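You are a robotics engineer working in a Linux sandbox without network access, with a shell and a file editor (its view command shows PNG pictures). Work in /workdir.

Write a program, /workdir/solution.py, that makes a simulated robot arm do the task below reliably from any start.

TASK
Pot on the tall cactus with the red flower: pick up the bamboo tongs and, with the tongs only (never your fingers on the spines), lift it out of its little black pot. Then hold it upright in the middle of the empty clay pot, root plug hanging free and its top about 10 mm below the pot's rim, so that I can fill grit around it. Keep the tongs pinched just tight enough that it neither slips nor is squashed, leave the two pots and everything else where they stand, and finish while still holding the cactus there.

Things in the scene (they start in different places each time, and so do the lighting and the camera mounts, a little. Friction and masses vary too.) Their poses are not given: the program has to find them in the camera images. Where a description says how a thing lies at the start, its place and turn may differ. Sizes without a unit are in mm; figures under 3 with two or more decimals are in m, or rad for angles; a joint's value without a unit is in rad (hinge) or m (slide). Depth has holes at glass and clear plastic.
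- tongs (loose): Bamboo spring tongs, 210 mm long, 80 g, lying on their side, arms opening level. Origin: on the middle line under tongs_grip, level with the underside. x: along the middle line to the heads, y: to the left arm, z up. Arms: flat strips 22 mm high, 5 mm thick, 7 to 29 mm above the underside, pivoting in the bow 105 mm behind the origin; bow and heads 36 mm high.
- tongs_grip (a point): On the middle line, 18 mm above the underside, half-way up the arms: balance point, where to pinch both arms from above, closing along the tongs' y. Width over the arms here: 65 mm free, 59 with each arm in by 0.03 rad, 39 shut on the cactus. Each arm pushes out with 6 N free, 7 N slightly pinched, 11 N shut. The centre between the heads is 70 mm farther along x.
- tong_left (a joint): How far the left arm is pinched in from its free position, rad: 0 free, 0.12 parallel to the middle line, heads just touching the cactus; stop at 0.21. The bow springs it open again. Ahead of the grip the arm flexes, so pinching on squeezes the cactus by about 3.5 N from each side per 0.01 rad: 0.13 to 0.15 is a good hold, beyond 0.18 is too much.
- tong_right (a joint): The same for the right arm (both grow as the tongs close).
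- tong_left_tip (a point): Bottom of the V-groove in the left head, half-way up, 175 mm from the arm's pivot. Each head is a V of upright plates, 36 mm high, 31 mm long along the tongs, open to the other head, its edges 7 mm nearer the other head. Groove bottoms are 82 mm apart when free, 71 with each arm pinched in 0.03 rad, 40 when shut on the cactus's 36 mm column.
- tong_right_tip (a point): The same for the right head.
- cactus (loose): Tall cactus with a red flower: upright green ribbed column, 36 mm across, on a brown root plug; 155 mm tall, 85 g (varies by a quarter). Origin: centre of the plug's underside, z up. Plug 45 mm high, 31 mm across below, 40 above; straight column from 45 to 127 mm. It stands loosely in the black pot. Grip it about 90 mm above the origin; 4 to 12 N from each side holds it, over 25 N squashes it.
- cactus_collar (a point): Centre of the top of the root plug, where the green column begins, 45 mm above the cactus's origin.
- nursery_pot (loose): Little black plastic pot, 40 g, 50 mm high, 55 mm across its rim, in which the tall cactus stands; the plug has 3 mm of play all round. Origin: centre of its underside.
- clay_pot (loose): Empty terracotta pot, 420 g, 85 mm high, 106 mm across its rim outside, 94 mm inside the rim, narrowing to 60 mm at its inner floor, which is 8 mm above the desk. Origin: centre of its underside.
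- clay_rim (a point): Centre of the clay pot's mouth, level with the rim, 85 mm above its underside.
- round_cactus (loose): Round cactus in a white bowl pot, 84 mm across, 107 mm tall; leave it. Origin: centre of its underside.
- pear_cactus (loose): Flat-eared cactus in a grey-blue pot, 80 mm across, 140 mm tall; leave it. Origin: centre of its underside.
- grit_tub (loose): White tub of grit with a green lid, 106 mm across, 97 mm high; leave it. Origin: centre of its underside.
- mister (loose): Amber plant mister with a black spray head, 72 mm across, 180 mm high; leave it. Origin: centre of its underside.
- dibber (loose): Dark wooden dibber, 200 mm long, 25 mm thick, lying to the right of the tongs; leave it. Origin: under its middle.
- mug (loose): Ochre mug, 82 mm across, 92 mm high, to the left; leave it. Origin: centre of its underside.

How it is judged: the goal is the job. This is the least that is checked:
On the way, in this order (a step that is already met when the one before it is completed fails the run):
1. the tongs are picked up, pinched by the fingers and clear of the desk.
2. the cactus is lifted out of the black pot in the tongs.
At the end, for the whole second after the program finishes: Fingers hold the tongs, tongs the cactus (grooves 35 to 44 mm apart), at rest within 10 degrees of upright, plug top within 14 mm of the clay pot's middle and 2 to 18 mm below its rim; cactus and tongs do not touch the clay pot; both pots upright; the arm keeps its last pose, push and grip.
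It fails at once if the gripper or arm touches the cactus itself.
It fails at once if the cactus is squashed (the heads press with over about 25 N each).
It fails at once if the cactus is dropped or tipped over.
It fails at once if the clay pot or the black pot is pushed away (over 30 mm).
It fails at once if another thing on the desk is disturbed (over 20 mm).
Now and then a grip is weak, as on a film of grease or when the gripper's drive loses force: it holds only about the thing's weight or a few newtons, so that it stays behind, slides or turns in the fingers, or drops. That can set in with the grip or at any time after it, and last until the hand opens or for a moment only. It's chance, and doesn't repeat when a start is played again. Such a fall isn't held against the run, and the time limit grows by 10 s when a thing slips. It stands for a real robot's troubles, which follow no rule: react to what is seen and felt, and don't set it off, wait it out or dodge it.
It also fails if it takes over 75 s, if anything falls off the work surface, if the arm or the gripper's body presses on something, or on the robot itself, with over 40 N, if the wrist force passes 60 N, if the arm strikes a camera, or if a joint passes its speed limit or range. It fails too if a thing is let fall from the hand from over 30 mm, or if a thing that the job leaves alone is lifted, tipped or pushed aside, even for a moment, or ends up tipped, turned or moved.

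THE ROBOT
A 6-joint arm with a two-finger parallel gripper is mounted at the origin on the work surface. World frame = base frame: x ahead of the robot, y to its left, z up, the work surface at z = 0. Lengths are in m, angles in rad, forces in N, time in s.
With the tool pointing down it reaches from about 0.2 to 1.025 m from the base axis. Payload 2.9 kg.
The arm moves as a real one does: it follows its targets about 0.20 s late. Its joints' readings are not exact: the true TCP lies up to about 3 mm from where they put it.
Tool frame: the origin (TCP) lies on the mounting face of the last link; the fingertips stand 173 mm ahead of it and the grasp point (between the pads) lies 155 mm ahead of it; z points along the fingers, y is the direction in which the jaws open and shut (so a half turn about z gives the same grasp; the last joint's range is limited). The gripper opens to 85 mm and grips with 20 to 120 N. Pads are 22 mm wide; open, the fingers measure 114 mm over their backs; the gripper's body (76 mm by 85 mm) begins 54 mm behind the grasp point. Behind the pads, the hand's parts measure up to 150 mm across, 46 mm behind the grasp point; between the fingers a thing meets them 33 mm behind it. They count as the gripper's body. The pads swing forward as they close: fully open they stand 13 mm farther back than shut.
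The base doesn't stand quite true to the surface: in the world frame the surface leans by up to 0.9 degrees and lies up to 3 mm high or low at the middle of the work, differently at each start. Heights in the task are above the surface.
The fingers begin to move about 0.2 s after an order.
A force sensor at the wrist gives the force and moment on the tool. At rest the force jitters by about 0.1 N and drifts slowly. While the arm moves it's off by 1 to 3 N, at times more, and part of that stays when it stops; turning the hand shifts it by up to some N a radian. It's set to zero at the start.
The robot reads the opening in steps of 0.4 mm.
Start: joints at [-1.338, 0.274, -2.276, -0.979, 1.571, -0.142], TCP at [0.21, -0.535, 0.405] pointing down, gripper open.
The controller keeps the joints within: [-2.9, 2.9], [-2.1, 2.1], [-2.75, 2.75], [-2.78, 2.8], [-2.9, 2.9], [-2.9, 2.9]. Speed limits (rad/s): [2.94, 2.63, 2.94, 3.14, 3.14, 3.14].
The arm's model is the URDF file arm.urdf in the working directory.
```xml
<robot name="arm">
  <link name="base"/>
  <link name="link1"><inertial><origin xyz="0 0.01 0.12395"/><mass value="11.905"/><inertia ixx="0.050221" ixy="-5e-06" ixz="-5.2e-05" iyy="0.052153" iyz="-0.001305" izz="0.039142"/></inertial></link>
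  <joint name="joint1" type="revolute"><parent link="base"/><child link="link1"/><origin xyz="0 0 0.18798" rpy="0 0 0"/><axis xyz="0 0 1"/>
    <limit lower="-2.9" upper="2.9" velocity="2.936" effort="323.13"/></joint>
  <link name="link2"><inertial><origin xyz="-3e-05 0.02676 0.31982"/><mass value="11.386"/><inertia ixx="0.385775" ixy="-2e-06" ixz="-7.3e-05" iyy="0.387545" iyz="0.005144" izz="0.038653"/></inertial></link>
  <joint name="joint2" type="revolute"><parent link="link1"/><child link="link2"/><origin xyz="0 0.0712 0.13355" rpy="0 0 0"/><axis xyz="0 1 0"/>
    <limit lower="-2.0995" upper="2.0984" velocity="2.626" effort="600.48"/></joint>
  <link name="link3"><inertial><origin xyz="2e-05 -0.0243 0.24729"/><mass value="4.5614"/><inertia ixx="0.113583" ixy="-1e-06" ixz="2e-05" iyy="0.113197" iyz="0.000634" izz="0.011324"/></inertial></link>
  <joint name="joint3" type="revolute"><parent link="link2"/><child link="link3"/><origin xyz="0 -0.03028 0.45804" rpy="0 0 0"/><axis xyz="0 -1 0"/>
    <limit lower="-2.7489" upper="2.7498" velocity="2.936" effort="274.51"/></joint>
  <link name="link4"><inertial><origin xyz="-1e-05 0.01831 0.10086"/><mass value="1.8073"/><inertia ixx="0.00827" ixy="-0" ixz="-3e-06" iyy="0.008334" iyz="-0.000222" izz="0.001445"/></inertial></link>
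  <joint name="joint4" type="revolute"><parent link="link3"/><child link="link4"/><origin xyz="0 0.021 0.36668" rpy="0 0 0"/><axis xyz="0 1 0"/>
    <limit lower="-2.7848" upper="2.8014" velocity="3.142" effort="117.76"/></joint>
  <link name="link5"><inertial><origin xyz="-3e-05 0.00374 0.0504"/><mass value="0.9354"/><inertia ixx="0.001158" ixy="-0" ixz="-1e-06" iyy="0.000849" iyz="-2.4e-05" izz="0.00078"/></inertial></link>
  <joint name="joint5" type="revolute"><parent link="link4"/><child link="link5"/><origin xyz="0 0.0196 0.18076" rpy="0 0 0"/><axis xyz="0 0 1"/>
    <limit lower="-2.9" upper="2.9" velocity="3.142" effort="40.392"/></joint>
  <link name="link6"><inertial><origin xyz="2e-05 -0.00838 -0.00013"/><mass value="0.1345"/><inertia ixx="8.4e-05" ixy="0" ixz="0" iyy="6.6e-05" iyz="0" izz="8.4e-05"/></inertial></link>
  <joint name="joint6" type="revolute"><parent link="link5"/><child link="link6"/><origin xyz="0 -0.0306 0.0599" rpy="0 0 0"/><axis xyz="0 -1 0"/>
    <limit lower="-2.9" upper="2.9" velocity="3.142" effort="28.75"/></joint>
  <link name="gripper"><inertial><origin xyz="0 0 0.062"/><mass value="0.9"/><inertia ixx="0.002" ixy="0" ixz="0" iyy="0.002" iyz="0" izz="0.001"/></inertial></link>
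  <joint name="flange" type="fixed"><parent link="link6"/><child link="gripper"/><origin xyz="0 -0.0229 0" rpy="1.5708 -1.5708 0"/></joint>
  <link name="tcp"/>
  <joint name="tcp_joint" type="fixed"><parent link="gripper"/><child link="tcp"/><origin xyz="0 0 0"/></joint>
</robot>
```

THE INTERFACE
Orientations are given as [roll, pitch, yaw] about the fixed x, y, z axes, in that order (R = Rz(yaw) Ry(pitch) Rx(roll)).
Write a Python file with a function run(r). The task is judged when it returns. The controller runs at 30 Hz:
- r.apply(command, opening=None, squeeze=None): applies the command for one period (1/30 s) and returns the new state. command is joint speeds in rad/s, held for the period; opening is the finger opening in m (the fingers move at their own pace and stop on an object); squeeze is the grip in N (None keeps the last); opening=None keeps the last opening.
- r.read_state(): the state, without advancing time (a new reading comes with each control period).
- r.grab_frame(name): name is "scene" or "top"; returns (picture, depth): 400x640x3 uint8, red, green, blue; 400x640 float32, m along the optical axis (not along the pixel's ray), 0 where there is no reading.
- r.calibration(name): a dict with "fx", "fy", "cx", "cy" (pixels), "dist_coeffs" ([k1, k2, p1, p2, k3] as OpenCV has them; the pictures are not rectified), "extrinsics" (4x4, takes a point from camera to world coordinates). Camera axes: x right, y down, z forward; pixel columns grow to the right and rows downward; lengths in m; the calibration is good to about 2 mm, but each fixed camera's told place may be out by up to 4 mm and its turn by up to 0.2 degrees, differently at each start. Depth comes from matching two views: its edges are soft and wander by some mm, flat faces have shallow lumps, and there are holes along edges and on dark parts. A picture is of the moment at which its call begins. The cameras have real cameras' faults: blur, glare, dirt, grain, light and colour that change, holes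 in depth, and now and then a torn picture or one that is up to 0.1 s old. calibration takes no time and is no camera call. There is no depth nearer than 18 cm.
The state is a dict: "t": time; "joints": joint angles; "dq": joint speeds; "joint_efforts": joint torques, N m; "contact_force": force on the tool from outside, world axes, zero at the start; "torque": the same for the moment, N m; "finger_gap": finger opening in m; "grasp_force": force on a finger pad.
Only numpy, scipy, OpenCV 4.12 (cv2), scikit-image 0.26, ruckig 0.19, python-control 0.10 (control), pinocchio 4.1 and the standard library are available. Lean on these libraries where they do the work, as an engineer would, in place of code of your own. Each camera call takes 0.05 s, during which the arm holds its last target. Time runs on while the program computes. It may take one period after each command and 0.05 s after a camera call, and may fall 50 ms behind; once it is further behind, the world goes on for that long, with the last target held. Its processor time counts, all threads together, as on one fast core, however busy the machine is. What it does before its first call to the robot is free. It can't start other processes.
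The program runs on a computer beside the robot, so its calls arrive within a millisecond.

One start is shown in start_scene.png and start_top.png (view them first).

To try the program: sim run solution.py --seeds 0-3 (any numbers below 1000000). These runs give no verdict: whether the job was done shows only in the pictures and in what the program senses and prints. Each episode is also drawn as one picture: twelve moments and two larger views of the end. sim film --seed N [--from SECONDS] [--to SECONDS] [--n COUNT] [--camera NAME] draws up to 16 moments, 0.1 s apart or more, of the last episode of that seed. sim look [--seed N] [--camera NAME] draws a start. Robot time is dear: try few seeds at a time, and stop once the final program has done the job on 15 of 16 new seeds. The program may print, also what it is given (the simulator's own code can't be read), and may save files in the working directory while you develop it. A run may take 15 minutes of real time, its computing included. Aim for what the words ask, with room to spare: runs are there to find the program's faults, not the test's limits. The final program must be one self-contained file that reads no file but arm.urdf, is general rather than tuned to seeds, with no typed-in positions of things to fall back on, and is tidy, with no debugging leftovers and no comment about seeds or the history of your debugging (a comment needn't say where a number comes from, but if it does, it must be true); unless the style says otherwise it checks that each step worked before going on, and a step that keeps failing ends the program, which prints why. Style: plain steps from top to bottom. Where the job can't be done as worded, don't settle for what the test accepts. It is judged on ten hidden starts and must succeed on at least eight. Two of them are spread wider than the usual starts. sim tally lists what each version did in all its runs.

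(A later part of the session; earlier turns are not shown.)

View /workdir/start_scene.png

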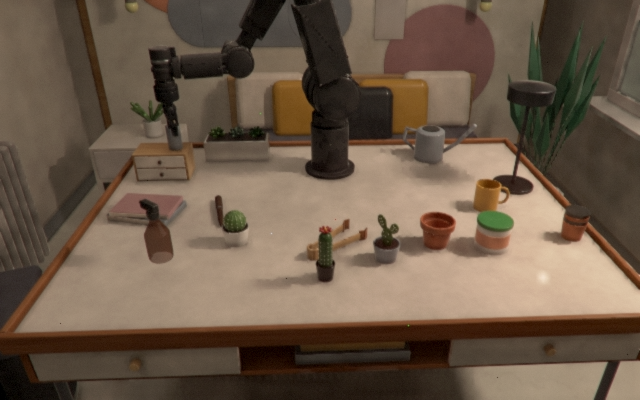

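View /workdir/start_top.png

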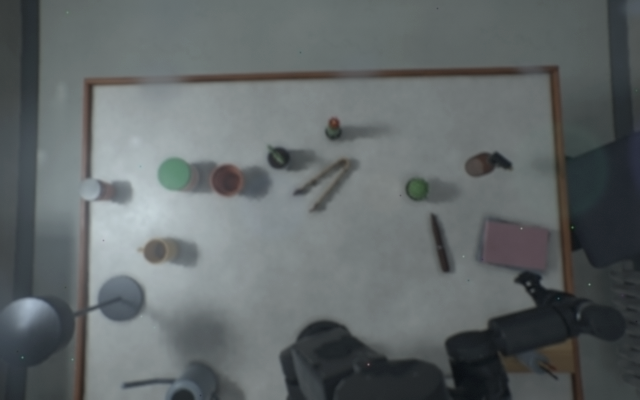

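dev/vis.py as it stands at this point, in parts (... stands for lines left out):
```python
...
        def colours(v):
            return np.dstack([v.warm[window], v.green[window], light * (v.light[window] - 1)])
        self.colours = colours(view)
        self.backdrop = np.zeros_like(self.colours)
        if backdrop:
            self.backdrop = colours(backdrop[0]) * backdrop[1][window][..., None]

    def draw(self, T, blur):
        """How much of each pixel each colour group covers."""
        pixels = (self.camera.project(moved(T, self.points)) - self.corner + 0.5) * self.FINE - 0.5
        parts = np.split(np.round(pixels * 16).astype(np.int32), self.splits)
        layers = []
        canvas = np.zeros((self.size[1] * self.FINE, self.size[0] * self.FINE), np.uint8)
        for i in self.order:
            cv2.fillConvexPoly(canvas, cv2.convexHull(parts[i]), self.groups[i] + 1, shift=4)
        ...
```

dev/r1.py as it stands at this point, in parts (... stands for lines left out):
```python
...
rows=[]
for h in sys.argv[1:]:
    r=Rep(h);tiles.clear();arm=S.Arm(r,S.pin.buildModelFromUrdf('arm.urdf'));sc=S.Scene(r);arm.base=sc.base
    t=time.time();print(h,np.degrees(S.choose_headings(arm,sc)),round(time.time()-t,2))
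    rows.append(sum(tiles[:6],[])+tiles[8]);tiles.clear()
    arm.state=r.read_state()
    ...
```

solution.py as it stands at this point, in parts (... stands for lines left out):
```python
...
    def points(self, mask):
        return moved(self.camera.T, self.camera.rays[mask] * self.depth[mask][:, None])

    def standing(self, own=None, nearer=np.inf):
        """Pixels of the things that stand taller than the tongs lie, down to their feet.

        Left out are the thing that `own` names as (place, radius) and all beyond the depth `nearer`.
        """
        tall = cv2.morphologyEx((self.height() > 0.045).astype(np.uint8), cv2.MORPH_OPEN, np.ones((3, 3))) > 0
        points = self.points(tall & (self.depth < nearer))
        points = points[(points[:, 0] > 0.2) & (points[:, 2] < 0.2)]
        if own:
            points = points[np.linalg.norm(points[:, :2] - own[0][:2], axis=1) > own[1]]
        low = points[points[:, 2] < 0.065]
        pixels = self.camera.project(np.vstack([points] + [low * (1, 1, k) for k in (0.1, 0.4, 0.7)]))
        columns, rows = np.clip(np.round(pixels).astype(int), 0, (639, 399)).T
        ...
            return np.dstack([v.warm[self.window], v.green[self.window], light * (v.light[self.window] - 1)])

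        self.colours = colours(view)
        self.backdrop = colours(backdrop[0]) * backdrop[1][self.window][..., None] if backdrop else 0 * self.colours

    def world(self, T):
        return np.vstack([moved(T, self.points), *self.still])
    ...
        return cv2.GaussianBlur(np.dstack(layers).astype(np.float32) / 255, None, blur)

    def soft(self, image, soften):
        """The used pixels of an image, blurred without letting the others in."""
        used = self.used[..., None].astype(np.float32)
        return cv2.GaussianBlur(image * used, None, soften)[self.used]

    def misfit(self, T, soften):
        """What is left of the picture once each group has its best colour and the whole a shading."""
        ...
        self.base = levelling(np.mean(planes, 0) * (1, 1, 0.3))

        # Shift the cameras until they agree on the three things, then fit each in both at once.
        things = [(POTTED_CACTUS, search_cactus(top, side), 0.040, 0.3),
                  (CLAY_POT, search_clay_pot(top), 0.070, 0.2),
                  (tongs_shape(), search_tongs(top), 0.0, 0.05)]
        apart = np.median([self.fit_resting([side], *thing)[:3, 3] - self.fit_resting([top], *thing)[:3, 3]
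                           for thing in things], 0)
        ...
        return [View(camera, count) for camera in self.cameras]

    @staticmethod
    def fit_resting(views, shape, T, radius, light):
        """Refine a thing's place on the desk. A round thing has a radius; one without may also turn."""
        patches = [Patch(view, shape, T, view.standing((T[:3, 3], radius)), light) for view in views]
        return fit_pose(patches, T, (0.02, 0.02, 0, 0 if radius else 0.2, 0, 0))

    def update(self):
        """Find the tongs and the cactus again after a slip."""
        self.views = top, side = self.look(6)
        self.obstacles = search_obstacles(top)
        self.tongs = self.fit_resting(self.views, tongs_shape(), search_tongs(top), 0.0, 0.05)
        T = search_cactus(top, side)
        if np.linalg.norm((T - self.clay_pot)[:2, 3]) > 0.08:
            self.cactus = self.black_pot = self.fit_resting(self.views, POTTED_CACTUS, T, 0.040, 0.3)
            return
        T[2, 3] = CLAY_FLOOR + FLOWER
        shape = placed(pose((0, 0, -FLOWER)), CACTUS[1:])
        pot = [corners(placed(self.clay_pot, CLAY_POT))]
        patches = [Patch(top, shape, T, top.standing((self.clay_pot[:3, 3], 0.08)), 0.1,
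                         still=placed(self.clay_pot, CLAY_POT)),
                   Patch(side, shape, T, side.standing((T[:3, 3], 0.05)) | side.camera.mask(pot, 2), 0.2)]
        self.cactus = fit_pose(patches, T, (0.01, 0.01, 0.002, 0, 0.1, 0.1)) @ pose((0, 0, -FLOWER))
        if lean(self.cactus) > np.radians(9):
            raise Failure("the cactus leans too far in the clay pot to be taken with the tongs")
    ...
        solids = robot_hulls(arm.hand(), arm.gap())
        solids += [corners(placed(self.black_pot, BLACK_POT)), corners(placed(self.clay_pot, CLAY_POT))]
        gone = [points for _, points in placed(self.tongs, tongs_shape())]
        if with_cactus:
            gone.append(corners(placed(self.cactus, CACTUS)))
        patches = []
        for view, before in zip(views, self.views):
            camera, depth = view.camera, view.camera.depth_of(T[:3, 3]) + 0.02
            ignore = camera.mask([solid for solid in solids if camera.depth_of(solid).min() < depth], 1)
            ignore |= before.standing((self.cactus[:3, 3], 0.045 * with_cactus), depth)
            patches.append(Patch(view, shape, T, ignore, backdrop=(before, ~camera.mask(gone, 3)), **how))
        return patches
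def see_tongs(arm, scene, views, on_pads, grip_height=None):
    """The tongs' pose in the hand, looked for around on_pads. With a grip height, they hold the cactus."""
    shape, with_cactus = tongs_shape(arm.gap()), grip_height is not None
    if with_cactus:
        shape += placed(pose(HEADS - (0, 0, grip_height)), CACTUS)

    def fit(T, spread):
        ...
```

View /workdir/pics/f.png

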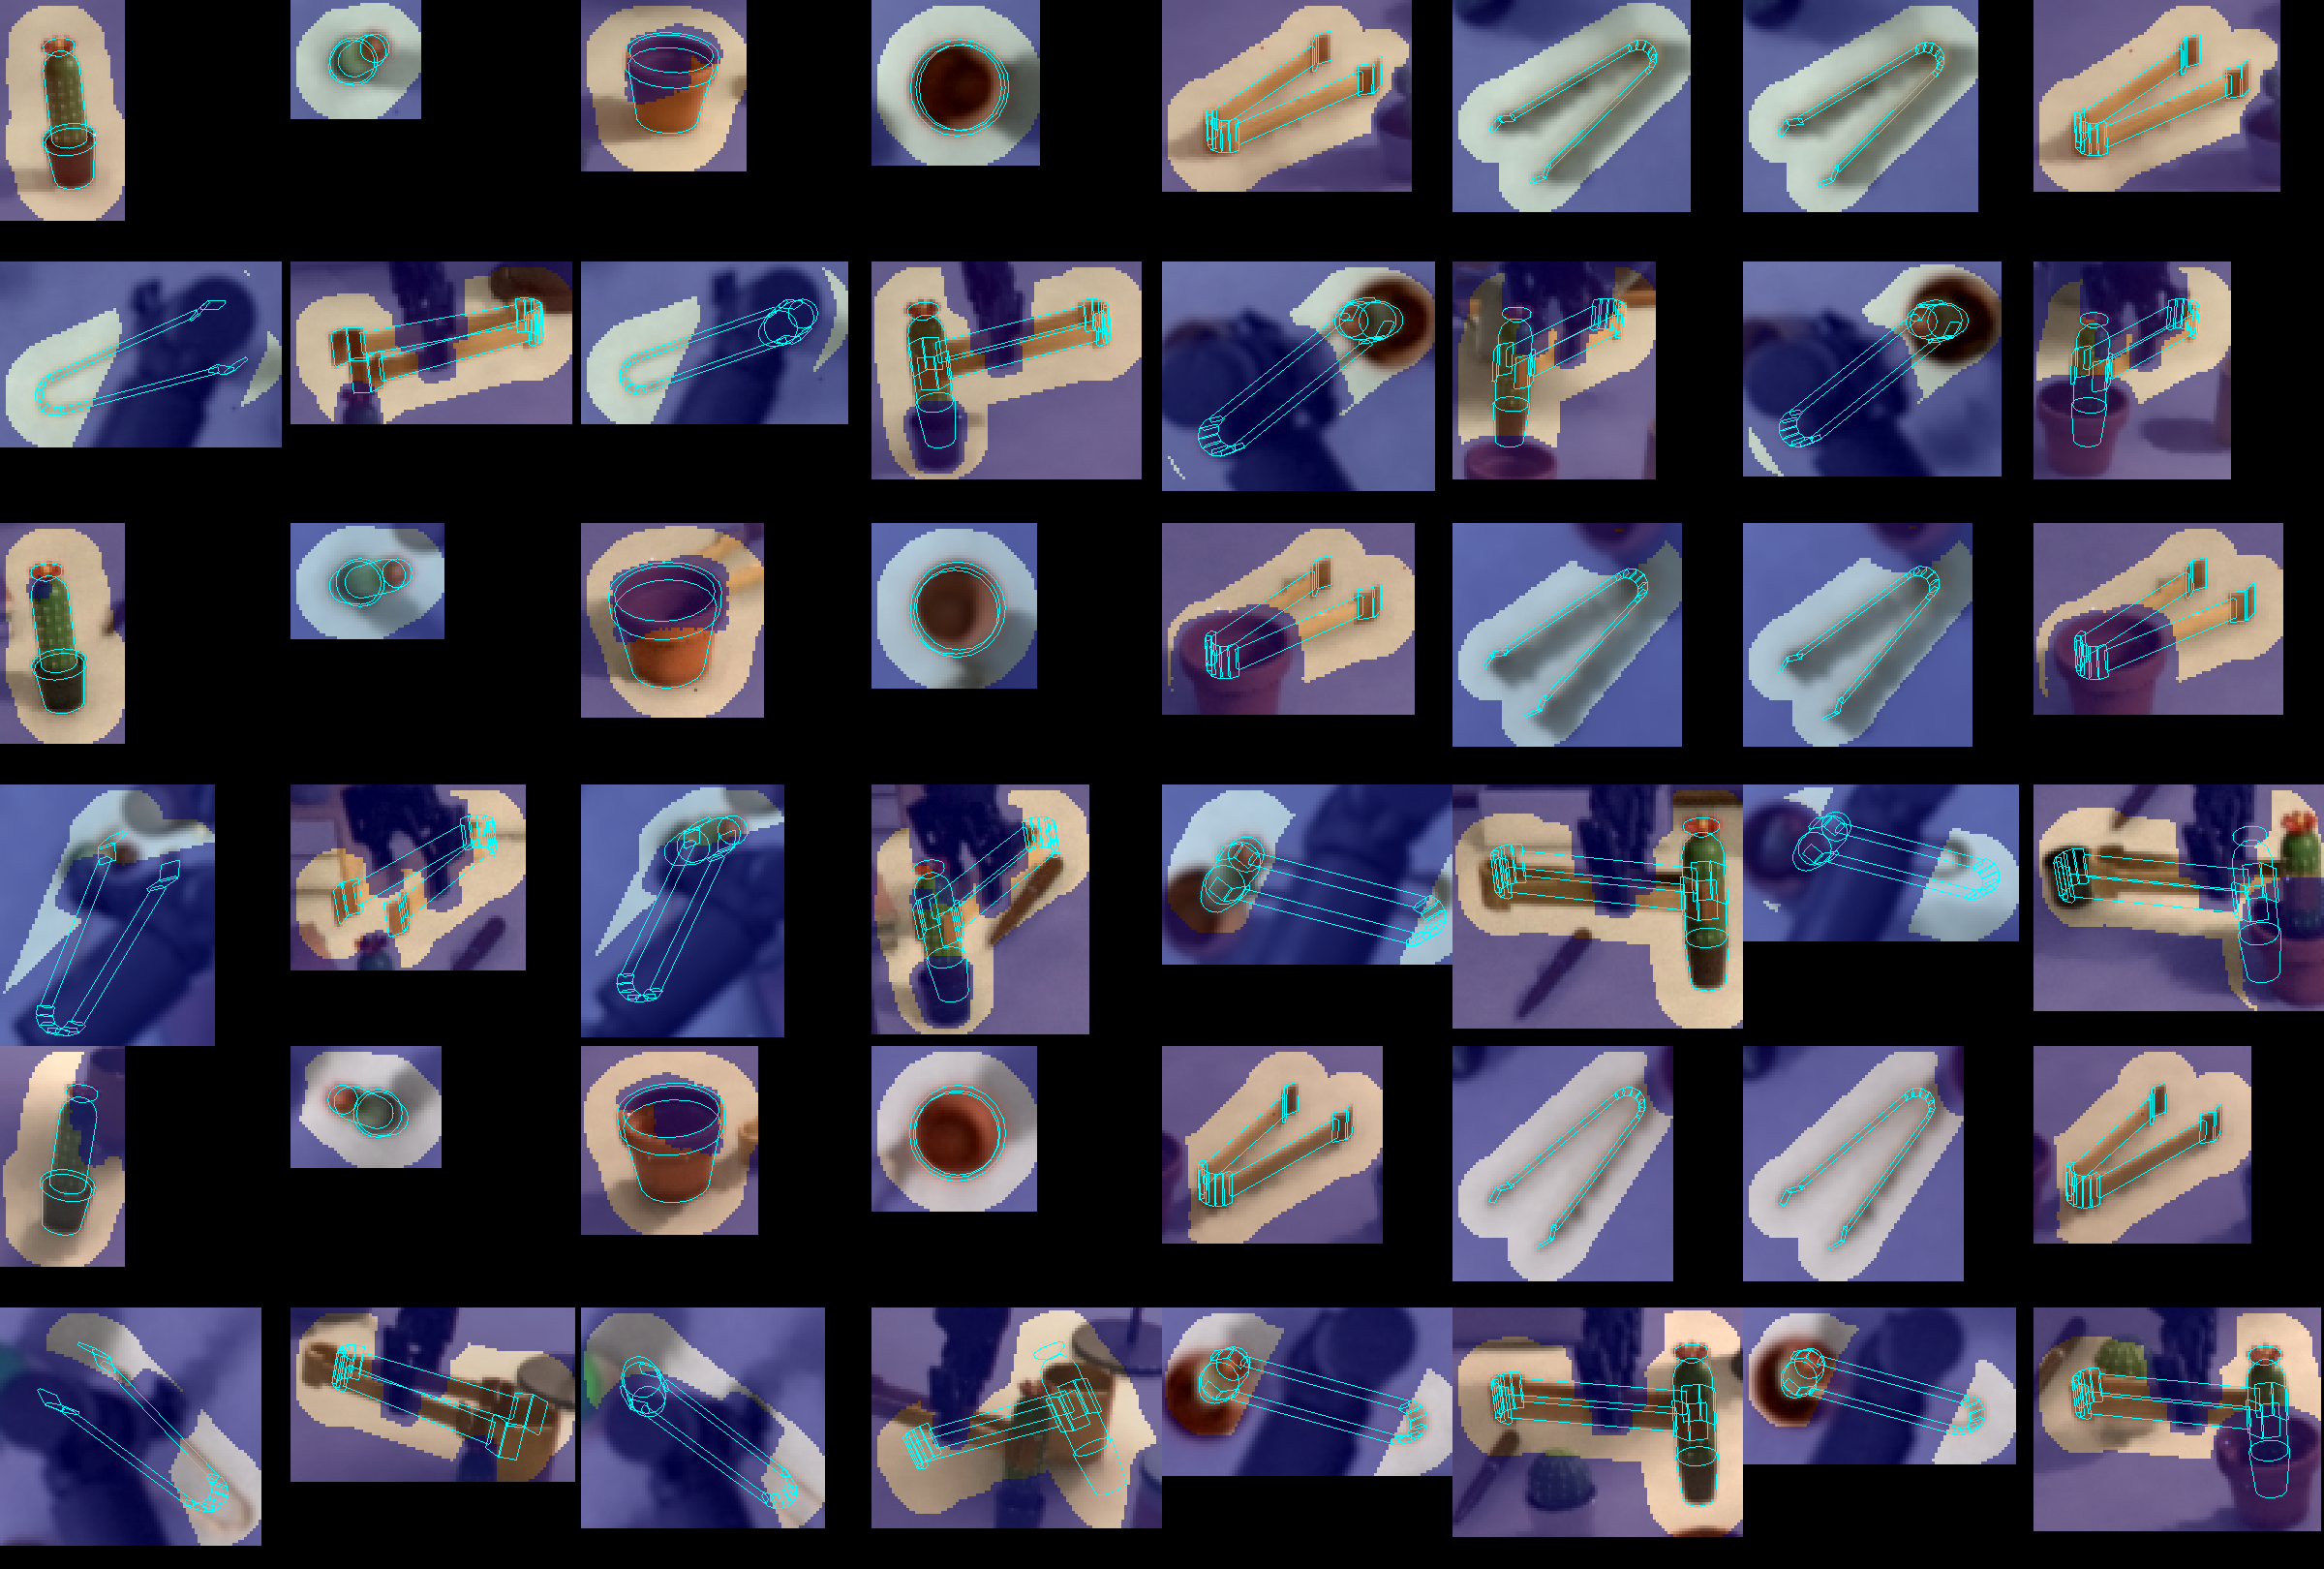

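```bash
cd /workdir; python3 - <<'E'
s=open('solution.py').read()
a=s.index("    def standing(self");b=s.index("        low = points")
s=s[:a]+'''    def standing(self, own=None, nearer=np.inf):
        """Pixels of the things that stand taller than the tongs lie, down to their feet.

        Left out are the thing with the corner points `own` and all beyond the depth `nearer`.
        """
        tall = (self.height() > 0.045) & (self.depth < nearer)
        if own is not None:
            tall &= ~self.camera.mask([own], 5) | (self.depth < self.camera.depth_of(own).min() - 0.025)
        points = self.points(cv2.morphologyEx(tall.astype(np.uint8), cv2.MORPH_OPEN, np.ones((3, 3))) > 0)
        points = points[(points[:, 0] > 0.2) & (points[:, 2] < 0.2)]
'''+s[b:]
s=s.replace('''        self.backdrop = colours(backdrop[0]) * backdrop[1][self.window][..., None] if backdrop else 0 * self.colours
''','''        self.backdrop = np.zeros_like(self.colours)
        if backdrop:
            earlier, holds = colours(backdrop[0]), backdrop[1][self.window].astype(np.float32)
            filled = cv2.GaussianBlur(earlier * holds[..., None], None, 4)
            filled /= cv2.GaussianBlur(holds, None, 4)[..., None] + 1e-3
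            self.backdrop = np.where(holds[..., None], earlier, filled)
        # A strongly coloured backdrop is an uncertain one: the arm's shadow changes it.
        strength = cv2.dilate(np.linalg.norm(self.backdrop, axis=-1), np.ones((3, 3)))
        self.weight = (self.used / np.hypot(1, strength / 0.12))[..., None].astype(np.float32)
''').replace('''        """The used pixels of an image, blurred without letting the others in."""
        used = self.used[..., None].astype(np.float32)
        return cv2.GaussianBlur(image * used, None, soften)[self.used]
''','''        """The used pixels of an image, weighted and blurred."""
        return cv2.GaussianBlur(image * self.weight, None, soften)[self.used]
''')
s=s.replace('''search_cactus(top, side), 0.040, 0.3),''','''search_cactus(top, side), 0.3),''').replace("search_clay_pot(top), 0.070, 0.2)","search_clay_pot(top), 0.2)").replace("search_tongs(top), 0.0, 0.05)","search_tongs(top), 0.05)").replace("POTTED_CACTUS, T, 0.040, 0.3)","POTTED_CACTUS, T, 0.3)")
a=s.index("    def fit_resting");b=s.index("    def update")
s=s[:a]+'''    def fit_resting(views, shape, T, light):
        """Refine a thing's place on the desk. Of the tall, round things the turn does not matter."""
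        points = corners(placed(T, shape))
        tall = points[:, 2].max() > 0.045
        patches = [Patch(view, shape, T, view.standing(points if tall else None), light) for view in views]
        return fit_pose(patches, T, (0.02, 0.02, 0, 0 if tall else 0.2, 0, 0))

'''+s[b:]
s=s.replace('''        pot = [corners(placed(self.clay_pot, CLAY_POT))]
        patches = [Patch(top, shape, T, top.standing((self.clay_pot[:3, 3], 0.08)), 0.1,
                         still=placed(self.clay_pot, CLAY_POT)),
                   Patch(side, shape, T, side.standing((T[:3, 3], 0.05)) | side.camera.mask(pot, 2), 0.2)]
''','''        pot = placed(self.clay_pot, CLAY_POT)
        both = corners(pot + placed(T, shape))
        patches = [Patch(top, shape, T, top.standing(both), 0.1, still=pot),
                   Patch(side, shape, T, side.standing(both) | side.camera.mask([corners(pot)], 2), 0.2)]
''')
s=s.replace('''        if with_cactus:
            gone.append(corners(placed(self.cactus, CACTUS)))
''','''        stood = corners(placed(self.cactus, CACTUS)) if with_cactus else None
        if with_cactus:
            gone.append(stood)
''').replace("before.standing((self.cactus[:3, 3], 0.045 * with_cactus), depth)","before.standing(stood, depth)")
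open('solution.py','w').write(s)
E
sed -i 's/round(time.time()-t,2))/round(time.time()-t,2),sc.tongs[:3,3]*1000,sc.cactus[:3,3]*1000,sc.clay_pot[:3,3]*1000)/' dev/r1.py
OMP_NUM_THREADS=1 python3 dev/r1.py 55f0a3 fe97d6 e71225 54077f a6e580 b6dc4e
python3 -c "
import cv2,numpy as np
I=[cv2.resize(cv2.imread(f'pics/film_14_{s}.png')[750:1000,50:950],None,fx=2,fy=2,interpolation=cv2.INTER_CUBIC) for s in (4,5,7)]
cv2.imwrite('pics/m.png',np.vstack(I))"
```

View /workdir/pics/f.png

View /workdir/pics/m.png

```text
55f0a3 [-84.  78.] 0.14 [ 526.4 -112.1   18. ] [ 513.8 -423.2    4. ] [ 673.5 -169.2    0. ]
   [-2.8  4.8  4.2] [-0.1  1.7  0.4] 0.91 1 -29
   [-7.8  5.   3.2] [-0.3  3.8  0.9] 0.86 1 slide 0.5 collar [-161.1 -247.9   -7.1]
   [-4.9 12.1 -2.9] [-0.  -0.1  0.4] 0.81 1 slide 0.7 collar [-11.3   0.1 174.2]
   [-45.9  -2.2 -13.3] [ 0.  -2.4  0.5] 0.41 124 slide -0.5 collar [  5.9 -44.5 -11.7]
fe97d6 [78. 78.] 0.15 [492.1  18.3  18. ] [593.  394.8   4. ] [ 608.9 -135.7    0. ]
   [26.7  0.7 -3.9] [-0.   1.9  0. ] 0.56 124 50
   [-0.5  0.  -1.4] [-0.1 -0.7 -0.1] 0.23 124 slide 0.1 collar [-18.9 529.6  -6.8]
   [-0.9  1.5 -0.9] [-0.1 -0.1  0.3] 0.95 1 slide 0.5 collar [ -1.4  -2.9 117.7]
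   [-1.3  3.4 -2. ] [-0.1  0.   0.4] 0.97 1 slide -0.2 collar [ 5.2 -2.3  0.2]
e71225 [66. 78.] 0.16 [ 590.1 -108.1   18. ] [650.9 223.4   4. ] [461.9 433.5   0. ]
   [-2.4  1.5 -2.1] [ 0.  -0.7  0.1] 0.8 1 75
   [-4.   3.9 -1.2] [0.  0.8 0.2] 0.9 1 slide 0.2 collar [ 186.6 -210.8   -8.8]
   [-0.9 -1.3 -0.1] [ 0.   1.1 -0.3] 0.95 1 slide 0.3 collar [-3.  -3.4 78.7]
   [-0.7 -1.5 -0.3] [ 0.1  1.2 -0.4] 0.99 1 slide 0.0 collar [ 0.6 13.2 -1.8]
54077f [-78. -84.] 0.13 [547.5  26.7  18. ] [ 573.  -230.7    4. ] [395.2 291.3   0. ]
   [-2.6  0.4 -0.4] [-0.  -0.1 -0. ] 0.91 1 -70
   [-3.3 -0.  -0.6] [ 0.   1.  -0.2] 0.94 1 slide -0.0 collar [ 174.  -520.3   -8.1]
   [0.9 2.1 1.2] [ 0.1  0.7 -0.3] 0.97 1 slide 0.9 collar [ 2.  -2.6 81.1]
   [0.2 2.  2.3] [ 0.1  0.8 -0.4] 0.97 1 slide -0.0 collar [-1.4  9.5  0.2]
a6e580 [-78. -78.] 0.15 [521.9   5.7  18. ] [ 551.2 -211.3    4. ] [601.1 255.6   0. ]
   [3.5 0.9 1.2] [-0.3 -0.  -0.1] 0.97 1 -45
   [3.4 1.4 1.6] [-0.3  0.8  0.1] 0.95 1 slide 0.0 collar [ -47.8 -467.9   -4.8]
   [ 8.1  0.4 -0.1] [-0.   0.3 -0.1] 0.96 1 slide -0.4 collar [  1.1  -6.  115.6]
   [ 7.4 -0.9 -1.4] [-0.2  0.9  0.1] 0.94 1 slide -0.5 collar [ 3.6  3.6 -0.7]
b6dc4e [78. 72.] 0.13 [589.4 -88.1  18. ] [483.3 431.8   4. ] [714.6 -31.8   0. ]
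   [-2.1 -0.7 -0.5] [-0.2  0.2  0. ] 0.97 1 75
   [-4.1  0.  -0.2] [-0.3  0.4 -0. ] 0.95 1 slide 0.1 collar [-232.1  460.4   -5.3]
   [-4.2  0.2 -0.2] [0.1 1.  0.2] 0.94 1 slide -0.4 collar [ -1.2  -2.6 102.2]
   [-4.6  1.2 -0.6] [0.1 1.2 0.3] 0.94 1 slide -0.1 collar [11.8 -5.5  0.4]
```

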